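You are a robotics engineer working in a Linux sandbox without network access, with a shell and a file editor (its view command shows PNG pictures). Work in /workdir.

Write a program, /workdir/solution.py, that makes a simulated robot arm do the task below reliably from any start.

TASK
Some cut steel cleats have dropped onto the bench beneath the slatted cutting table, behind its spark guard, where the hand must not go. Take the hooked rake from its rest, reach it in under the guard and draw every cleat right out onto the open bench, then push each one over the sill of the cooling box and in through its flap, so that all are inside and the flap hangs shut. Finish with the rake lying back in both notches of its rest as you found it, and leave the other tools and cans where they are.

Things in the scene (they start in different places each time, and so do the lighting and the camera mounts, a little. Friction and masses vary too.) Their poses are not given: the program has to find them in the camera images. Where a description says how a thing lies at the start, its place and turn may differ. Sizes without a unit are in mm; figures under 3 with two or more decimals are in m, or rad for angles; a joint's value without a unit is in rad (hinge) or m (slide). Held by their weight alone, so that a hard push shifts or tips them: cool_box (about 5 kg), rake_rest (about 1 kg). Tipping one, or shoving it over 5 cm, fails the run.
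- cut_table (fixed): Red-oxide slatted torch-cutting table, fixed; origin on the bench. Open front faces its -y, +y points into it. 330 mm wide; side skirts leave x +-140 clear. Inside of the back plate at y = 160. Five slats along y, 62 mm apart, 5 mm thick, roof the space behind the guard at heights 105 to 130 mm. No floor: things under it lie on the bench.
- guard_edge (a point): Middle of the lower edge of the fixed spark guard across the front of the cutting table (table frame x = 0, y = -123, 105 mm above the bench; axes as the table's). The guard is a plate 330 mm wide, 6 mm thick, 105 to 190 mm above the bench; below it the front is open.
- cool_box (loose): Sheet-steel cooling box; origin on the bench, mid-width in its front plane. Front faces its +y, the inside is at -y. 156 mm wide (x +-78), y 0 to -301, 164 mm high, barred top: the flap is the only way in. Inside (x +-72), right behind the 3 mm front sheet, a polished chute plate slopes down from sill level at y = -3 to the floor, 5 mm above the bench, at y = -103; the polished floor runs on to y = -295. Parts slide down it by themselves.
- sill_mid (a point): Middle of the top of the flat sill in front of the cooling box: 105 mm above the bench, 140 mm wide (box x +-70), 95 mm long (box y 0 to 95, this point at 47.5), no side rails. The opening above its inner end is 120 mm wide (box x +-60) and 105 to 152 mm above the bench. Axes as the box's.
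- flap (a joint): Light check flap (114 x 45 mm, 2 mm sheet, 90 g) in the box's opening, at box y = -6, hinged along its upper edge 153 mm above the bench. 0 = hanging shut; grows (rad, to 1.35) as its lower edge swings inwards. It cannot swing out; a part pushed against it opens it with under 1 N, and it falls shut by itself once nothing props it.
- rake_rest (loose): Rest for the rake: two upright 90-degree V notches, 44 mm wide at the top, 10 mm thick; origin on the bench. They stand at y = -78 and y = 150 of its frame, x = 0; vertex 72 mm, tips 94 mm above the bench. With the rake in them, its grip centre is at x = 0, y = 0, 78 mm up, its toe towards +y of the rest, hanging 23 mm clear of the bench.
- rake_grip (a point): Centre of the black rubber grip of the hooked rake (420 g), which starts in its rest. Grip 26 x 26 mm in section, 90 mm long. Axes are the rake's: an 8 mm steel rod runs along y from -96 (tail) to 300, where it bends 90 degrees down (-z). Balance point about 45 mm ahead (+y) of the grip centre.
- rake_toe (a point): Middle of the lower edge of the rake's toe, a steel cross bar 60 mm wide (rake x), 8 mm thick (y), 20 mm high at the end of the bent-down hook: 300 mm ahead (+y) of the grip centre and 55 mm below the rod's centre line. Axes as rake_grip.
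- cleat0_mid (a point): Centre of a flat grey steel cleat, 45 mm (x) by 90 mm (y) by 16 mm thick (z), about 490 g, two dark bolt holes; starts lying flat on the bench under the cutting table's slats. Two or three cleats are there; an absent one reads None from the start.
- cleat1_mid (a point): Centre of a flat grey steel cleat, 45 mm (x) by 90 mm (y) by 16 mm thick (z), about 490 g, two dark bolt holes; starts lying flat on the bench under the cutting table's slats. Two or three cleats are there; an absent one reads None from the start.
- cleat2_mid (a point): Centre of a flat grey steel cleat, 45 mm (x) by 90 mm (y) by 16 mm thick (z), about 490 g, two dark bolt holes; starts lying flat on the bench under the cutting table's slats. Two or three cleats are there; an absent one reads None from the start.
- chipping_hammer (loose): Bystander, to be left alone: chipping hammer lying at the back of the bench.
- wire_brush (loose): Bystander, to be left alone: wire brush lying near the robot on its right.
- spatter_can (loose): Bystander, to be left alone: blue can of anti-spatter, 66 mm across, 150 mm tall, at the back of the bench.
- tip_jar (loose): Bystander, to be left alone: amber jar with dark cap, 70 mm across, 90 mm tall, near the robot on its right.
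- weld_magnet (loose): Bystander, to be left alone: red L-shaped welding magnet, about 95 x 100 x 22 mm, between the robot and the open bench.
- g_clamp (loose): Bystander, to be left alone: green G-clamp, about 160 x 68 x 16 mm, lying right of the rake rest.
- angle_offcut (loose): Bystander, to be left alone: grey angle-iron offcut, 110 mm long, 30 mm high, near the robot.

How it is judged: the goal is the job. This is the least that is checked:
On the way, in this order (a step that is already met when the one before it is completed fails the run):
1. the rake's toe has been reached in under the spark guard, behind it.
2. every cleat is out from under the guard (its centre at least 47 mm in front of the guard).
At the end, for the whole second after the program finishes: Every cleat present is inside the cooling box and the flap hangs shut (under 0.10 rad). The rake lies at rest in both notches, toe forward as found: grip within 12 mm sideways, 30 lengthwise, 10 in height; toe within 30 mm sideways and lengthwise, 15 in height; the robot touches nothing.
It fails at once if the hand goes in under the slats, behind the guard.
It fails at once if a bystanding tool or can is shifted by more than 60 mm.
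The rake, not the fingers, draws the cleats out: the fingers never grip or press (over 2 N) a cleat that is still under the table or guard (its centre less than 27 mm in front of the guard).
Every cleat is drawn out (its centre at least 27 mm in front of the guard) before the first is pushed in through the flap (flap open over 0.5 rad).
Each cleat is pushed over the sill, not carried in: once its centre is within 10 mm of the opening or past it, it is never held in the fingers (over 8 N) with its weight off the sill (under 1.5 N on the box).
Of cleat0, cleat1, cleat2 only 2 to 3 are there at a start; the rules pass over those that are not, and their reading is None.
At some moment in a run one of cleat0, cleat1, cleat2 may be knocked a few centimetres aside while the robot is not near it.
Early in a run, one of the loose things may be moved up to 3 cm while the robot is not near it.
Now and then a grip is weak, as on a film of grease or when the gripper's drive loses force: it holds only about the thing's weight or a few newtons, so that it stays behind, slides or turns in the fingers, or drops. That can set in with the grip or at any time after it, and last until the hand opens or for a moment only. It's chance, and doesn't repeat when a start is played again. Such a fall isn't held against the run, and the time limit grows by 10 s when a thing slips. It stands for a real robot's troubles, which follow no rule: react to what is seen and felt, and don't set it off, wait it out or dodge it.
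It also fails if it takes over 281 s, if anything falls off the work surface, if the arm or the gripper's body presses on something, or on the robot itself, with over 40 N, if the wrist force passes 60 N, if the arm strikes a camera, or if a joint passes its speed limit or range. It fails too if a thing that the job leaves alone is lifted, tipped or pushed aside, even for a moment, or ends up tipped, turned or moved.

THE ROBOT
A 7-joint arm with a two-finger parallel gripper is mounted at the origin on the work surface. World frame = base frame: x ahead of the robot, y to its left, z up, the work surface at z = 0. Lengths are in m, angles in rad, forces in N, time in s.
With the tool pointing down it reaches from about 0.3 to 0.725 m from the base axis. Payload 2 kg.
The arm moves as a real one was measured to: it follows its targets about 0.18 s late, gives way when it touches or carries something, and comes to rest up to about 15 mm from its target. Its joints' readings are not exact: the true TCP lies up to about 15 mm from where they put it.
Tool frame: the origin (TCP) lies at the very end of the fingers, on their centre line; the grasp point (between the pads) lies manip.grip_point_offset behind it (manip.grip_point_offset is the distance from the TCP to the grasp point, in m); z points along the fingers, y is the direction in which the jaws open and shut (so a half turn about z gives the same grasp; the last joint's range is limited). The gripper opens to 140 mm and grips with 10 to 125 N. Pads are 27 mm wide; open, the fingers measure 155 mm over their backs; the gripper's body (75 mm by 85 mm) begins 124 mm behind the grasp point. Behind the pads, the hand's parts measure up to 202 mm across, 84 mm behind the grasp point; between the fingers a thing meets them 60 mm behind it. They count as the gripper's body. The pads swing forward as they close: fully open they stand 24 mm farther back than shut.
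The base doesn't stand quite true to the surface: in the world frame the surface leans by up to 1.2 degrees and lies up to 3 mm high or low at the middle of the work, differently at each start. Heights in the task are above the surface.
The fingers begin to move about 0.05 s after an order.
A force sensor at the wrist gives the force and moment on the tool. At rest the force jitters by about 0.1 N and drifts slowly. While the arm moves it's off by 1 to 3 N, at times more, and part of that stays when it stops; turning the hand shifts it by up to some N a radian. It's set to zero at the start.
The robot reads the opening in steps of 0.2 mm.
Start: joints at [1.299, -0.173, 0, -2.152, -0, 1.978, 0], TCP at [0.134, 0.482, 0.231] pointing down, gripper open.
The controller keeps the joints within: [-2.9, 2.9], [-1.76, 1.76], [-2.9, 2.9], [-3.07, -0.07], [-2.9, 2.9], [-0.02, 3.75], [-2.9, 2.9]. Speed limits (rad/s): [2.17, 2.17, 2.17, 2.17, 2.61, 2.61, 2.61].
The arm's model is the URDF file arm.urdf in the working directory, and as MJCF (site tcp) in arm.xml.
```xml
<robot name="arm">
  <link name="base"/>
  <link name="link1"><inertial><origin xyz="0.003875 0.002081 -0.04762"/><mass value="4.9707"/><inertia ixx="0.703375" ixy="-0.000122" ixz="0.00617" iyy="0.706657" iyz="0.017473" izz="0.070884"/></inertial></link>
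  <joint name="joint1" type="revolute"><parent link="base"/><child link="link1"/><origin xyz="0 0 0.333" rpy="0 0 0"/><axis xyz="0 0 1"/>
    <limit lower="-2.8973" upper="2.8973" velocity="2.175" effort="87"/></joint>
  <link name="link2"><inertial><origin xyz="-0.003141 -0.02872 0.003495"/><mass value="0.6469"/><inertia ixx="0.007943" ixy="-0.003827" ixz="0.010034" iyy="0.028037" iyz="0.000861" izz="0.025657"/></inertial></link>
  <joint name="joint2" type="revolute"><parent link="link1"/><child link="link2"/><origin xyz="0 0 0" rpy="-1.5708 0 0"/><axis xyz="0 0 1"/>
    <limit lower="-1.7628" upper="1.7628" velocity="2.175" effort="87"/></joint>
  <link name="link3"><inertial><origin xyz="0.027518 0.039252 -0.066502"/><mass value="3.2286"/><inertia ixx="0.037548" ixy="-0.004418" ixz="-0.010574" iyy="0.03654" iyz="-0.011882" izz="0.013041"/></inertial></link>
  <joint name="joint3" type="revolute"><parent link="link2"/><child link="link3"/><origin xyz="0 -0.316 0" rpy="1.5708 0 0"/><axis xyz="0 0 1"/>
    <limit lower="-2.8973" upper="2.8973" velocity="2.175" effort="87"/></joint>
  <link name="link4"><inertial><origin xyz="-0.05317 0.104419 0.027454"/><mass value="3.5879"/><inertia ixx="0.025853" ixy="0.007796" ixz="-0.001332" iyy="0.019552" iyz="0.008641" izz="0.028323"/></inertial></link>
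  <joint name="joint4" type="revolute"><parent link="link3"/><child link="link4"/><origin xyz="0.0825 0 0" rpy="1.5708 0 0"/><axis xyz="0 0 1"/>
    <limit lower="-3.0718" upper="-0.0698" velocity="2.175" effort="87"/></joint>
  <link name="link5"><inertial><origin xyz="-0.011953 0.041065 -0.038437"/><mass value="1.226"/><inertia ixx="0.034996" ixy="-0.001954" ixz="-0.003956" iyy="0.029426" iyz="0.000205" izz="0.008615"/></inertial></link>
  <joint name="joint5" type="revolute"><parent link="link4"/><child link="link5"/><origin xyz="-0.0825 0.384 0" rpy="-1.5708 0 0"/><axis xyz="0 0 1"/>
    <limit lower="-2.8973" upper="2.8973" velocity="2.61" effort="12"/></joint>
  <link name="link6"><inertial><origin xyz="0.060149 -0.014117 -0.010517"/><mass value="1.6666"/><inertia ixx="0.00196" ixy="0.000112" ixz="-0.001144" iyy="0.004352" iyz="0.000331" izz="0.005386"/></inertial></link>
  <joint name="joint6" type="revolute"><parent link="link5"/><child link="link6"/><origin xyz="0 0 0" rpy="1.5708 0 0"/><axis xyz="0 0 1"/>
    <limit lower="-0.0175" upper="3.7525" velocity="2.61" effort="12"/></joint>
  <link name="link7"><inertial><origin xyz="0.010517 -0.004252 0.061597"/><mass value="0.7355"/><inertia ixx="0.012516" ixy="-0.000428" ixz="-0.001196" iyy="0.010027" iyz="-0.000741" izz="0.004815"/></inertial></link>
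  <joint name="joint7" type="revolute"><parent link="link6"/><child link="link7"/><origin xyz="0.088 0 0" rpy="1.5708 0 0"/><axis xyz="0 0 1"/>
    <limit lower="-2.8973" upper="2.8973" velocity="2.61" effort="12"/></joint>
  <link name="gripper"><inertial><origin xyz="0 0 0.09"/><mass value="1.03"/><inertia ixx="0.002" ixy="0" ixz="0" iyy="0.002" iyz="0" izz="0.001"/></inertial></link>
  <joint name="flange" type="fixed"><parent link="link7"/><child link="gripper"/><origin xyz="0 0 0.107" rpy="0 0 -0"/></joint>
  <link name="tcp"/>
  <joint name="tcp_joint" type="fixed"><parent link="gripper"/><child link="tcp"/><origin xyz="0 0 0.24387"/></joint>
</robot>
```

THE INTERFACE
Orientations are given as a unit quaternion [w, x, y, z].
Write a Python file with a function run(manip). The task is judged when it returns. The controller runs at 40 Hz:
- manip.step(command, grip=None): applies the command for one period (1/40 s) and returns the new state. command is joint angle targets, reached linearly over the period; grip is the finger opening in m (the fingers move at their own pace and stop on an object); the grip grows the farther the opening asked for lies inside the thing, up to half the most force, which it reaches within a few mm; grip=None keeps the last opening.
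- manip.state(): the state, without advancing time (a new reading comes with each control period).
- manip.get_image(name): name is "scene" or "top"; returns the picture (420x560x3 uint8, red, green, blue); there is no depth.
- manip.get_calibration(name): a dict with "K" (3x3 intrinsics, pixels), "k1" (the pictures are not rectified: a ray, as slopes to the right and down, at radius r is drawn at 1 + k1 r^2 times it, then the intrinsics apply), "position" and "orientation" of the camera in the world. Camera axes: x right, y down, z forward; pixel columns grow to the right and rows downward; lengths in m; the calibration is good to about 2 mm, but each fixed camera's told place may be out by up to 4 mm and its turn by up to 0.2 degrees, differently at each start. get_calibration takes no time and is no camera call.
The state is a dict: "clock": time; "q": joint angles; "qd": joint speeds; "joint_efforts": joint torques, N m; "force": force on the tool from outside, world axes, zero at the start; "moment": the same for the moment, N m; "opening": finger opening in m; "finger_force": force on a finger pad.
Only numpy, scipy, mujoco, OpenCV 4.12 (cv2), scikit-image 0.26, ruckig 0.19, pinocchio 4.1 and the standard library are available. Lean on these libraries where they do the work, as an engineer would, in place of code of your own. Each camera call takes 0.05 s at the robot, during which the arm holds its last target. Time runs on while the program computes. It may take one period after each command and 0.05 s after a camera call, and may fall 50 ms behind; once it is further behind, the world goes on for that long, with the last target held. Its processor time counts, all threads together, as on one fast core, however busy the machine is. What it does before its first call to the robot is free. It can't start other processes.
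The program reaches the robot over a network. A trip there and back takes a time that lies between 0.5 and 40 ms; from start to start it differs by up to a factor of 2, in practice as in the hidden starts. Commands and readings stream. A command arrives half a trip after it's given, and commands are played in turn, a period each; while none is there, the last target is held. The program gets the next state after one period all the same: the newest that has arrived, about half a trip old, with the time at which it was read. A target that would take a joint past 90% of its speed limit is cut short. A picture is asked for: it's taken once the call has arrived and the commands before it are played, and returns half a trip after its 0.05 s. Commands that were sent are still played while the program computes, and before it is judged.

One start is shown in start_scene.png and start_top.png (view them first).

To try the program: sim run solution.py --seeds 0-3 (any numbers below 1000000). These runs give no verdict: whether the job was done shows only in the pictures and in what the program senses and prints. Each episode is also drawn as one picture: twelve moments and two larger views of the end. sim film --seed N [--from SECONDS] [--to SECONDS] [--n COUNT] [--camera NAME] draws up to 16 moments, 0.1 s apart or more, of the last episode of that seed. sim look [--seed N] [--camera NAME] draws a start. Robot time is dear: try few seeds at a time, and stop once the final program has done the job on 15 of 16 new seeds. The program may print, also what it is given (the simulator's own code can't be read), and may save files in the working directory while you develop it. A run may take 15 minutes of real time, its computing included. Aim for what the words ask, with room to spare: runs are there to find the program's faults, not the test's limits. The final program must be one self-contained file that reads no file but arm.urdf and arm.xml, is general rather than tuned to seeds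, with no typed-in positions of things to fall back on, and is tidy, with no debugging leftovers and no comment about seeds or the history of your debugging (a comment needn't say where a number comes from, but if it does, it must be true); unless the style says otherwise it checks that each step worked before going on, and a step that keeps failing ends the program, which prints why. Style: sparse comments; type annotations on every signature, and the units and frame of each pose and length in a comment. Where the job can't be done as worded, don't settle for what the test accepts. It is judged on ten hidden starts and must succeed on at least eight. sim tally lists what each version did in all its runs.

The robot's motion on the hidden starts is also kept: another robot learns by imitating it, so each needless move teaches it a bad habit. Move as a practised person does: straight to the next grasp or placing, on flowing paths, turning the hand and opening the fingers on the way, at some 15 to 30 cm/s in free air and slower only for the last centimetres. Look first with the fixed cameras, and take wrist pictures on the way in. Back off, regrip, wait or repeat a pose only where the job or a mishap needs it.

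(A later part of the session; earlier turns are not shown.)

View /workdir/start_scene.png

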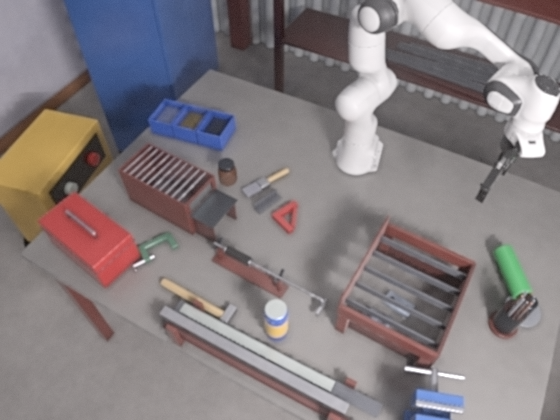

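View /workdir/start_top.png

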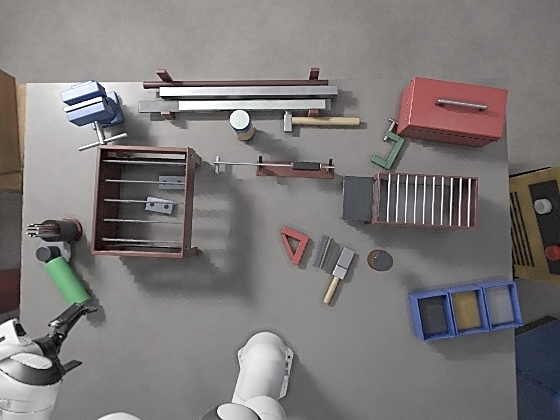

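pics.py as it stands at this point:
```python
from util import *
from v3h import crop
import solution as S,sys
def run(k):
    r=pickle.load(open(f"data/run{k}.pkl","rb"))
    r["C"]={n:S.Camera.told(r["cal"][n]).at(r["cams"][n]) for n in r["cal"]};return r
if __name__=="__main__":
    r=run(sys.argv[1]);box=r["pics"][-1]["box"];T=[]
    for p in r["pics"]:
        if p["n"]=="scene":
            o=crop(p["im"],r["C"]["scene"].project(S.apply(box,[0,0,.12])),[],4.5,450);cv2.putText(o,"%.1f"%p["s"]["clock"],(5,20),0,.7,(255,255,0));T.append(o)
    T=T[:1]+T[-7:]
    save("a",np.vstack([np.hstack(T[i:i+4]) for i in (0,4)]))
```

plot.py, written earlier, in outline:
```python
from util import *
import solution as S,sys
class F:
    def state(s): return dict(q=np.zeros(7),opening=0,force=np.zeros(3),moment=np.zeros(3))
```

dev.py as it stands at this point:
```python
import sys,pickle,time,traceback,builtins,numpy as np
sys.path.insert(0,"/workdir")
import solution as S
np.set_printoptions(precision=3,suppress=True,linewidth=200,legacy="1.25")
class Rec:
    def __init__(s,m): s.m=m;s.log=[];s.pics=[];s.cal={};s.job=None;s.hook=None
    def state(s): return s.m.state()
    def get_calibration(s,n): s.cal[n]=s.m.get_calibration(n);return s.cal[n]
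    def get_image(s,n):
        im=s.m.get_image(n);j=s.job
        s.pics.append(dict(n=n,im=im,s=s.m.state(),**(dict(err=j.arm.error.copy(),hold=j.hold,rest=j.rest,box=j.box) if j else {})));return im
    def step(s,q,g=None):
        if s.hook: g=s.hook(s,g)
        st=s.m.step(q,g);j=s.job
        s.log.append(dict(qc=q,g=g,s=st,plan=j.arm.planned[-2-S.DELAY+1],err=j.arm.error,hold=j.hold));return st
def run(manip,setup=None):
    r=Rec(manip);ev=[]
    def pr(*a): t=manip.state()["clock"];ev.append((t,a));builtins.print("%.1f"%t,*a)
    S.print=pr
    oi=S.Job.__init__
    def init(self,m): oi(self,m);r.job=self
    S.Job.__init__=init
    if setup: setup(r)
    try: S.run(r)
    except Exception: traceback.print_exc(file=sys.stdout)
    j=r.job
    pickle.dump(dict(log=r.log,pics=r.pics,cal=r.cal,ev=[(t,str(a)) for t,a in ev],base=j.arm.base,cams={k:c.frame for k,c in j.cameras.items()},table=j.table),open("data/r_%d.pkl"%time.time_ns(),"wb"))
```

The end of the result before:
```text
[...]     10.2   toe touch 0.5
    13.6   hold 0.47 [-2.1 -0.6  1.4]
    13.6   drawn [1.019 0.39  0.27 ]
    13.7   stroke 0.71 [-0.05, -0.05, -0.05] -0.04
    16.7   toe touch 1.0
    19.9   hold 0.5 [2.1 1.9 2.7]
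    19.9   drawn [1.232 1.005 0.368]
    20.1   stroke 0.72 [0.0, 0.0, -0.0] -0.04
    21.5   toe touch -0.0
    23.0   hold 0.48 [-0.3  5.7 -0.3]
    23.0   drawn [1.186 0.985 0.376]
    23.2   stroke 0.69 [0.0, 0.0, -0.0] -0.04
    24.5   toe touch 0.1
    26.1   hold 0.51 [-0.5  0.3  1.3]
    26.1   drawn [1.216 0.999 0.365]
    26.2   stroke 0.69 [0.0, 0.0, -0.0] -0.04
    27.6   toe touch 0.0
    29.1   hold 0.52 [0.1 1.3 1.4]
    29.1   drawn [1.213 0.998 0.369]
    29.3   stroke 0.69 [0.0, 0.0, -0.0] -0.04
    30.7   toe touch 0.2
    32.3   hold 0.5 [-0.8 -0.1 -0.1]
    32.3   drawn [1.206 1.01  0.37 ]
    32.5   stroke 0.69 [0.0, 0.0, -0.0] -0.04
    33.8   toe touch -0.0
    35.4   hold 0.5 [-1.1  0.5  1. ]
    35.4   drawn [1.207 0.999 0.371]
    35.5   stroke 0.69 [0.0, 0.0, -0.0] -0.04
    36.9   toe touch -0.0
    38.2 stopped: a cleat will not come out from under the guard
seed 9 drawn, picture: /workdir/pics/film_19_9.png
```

```bash
cd /workdir; python plot.py 0 5 21 a; python -c "
from pics import *
T=[]
for k,ts in ((1,(13.3,26.1)),(0,(12.8,24.3)),(9,(19.8,29))):
  r=run(k)
  for t in ts:
    for n in('top','scene'):
      p=min([p for p in r['pics'] if p['n']==n],key=lambda p:abs(p['s']['clock']-t))
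      T.append(crop(p['im'],r['C'][n].project(np.array([.52,.08,0.03])),[],2.3,470))
save('b',np.vstack([np.hstack(T[i:i+4]) for i in (0,4,8)]))"
```

View /workdir/pics/a.png

View /workdir/pics/b.png

```text
Traceback (most recent call last):
  File "<string>", line 5, in <module>
    r=run(k)
  File "/workdir/pics.py", line 5, in run
    r=pickle.load(open(f"data/run{k}.pkl","rb"))
                  ~~~~^^^^^^^^^^^^^^^^^^^^^^^^^
FileNotFoundError: [Errno 2] No such file or directory: 'data/run1.pkl'
```

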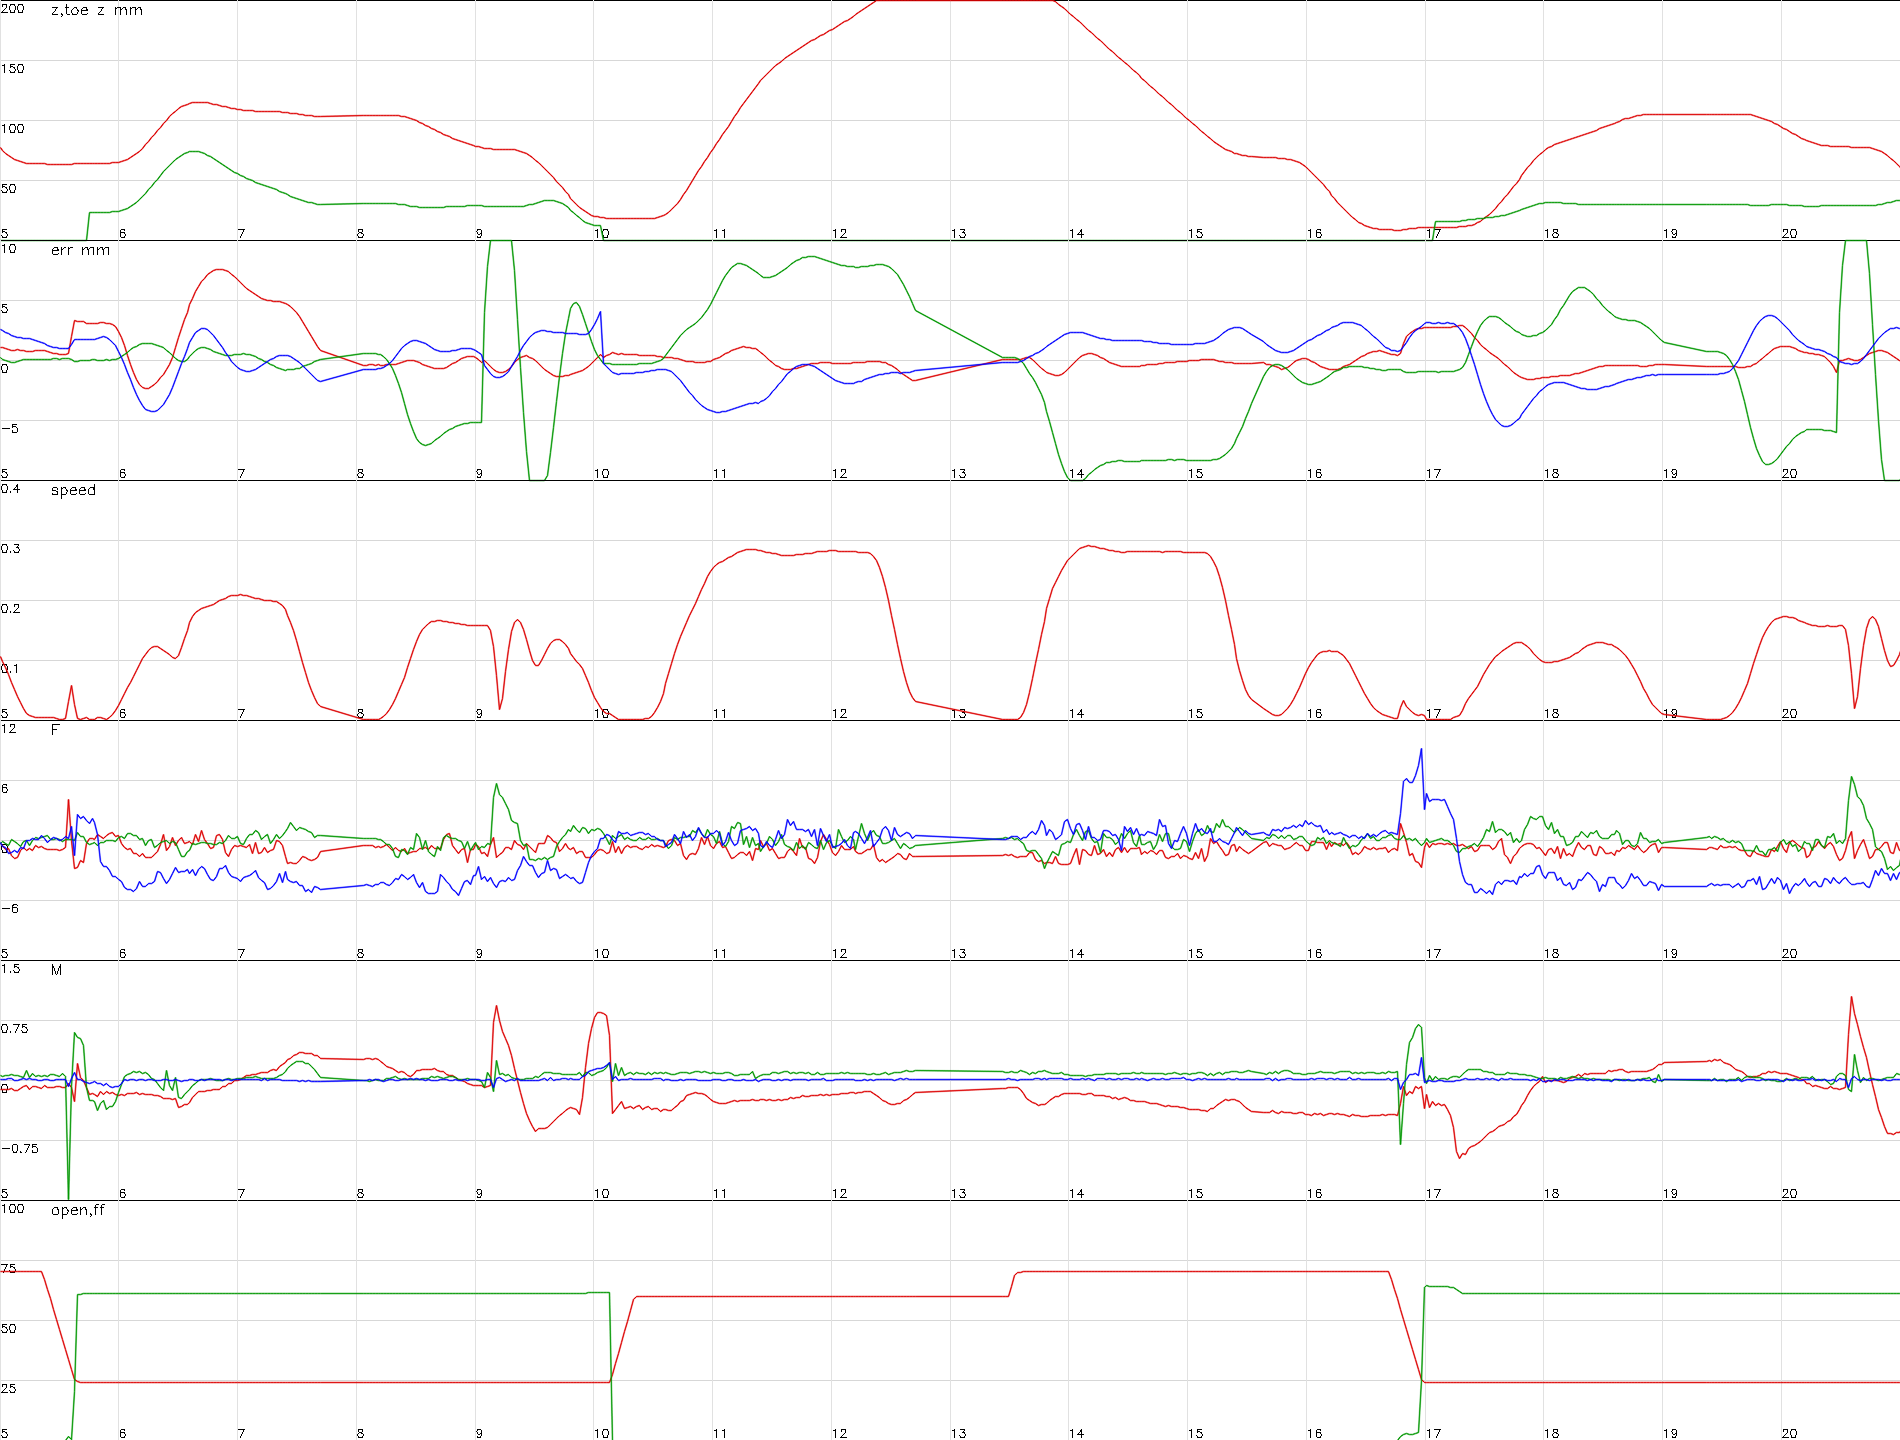

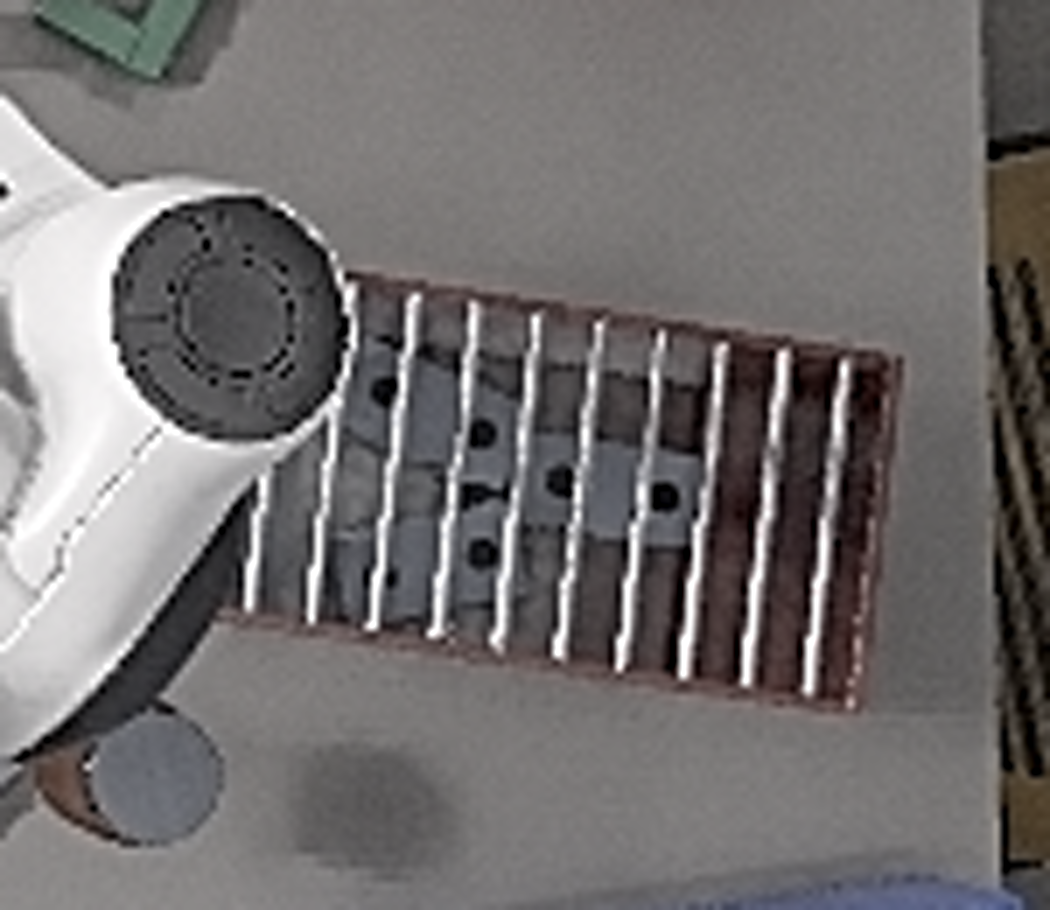

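```bash
cd /workdir; sed -i 's/except Exception: traceback/except BaseException: traceback/' dev.py; python -c "
from pics import *
T=[]
for k,ts in ((0,(12.8,24.3,33.8,37.0)),(9,(19.8,29))):
  r=run(k)
  for t in ts:
    for n in('top','scene'):
      p=min([p for p in r['pics'] if p['n']==n],key=lambda p:abs(p['s']['clock']-t))
      T.append(crop(p['im'],r['C'][n].project(np.array([.52,.08,0.03])),[],2.3,470))
save('b',np.vstack([np.hstack(T[i:i+4]) for i in (0,4,8)]))
from plot import series
np.set_printoptions(precision=3,suppress=True)
for k in (0,9,2):
  r,L,t,T,G=series(k);m=np.array([l['s']['moment'] for l in L]);acc=np.gradient(np.gradient(cv2.GaussianBlur(T[:,:3,3].copy(),(1,5),0),axis=0),axis=0)/0.025**2
  for h in (False,True):
    sel=np.array([(l['hold'] is not None)==h and (h or l['s']['finger_force']<.5) for l in L])
    A=np.c_[T[:,1,2],acc[:,1],np.ones(len(t))][sel];y=m[sel,0];w=np.ones(len(y))
    for i in range(20): x=np.linalg.lstsq(A*w[:,None],y*w,rcond=None)[0];w=1/np.sqrt(1+((A@x-y)/.03)**2)
    print(k,h,x,np.median(abs(A@x-y)))
"
```

View /workdir/pics/b.png

```text
0 False [-2.129 -0.222 -0.083] 0.009963202037558502
0 True [-3.628 -0.369 -0.194] 0.02701270733779587
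9 False [ 4.635 -0.25  -0.07 ] 0.01469307209918936
9 True [-4.038 -0.401 -0.134] 0.018780467080813237
2 False [-2.945 -0.234 -0.066] 0.009304336102235203
2 True [-3.851 -0.391 -0.157] 0.02157283030041076
```

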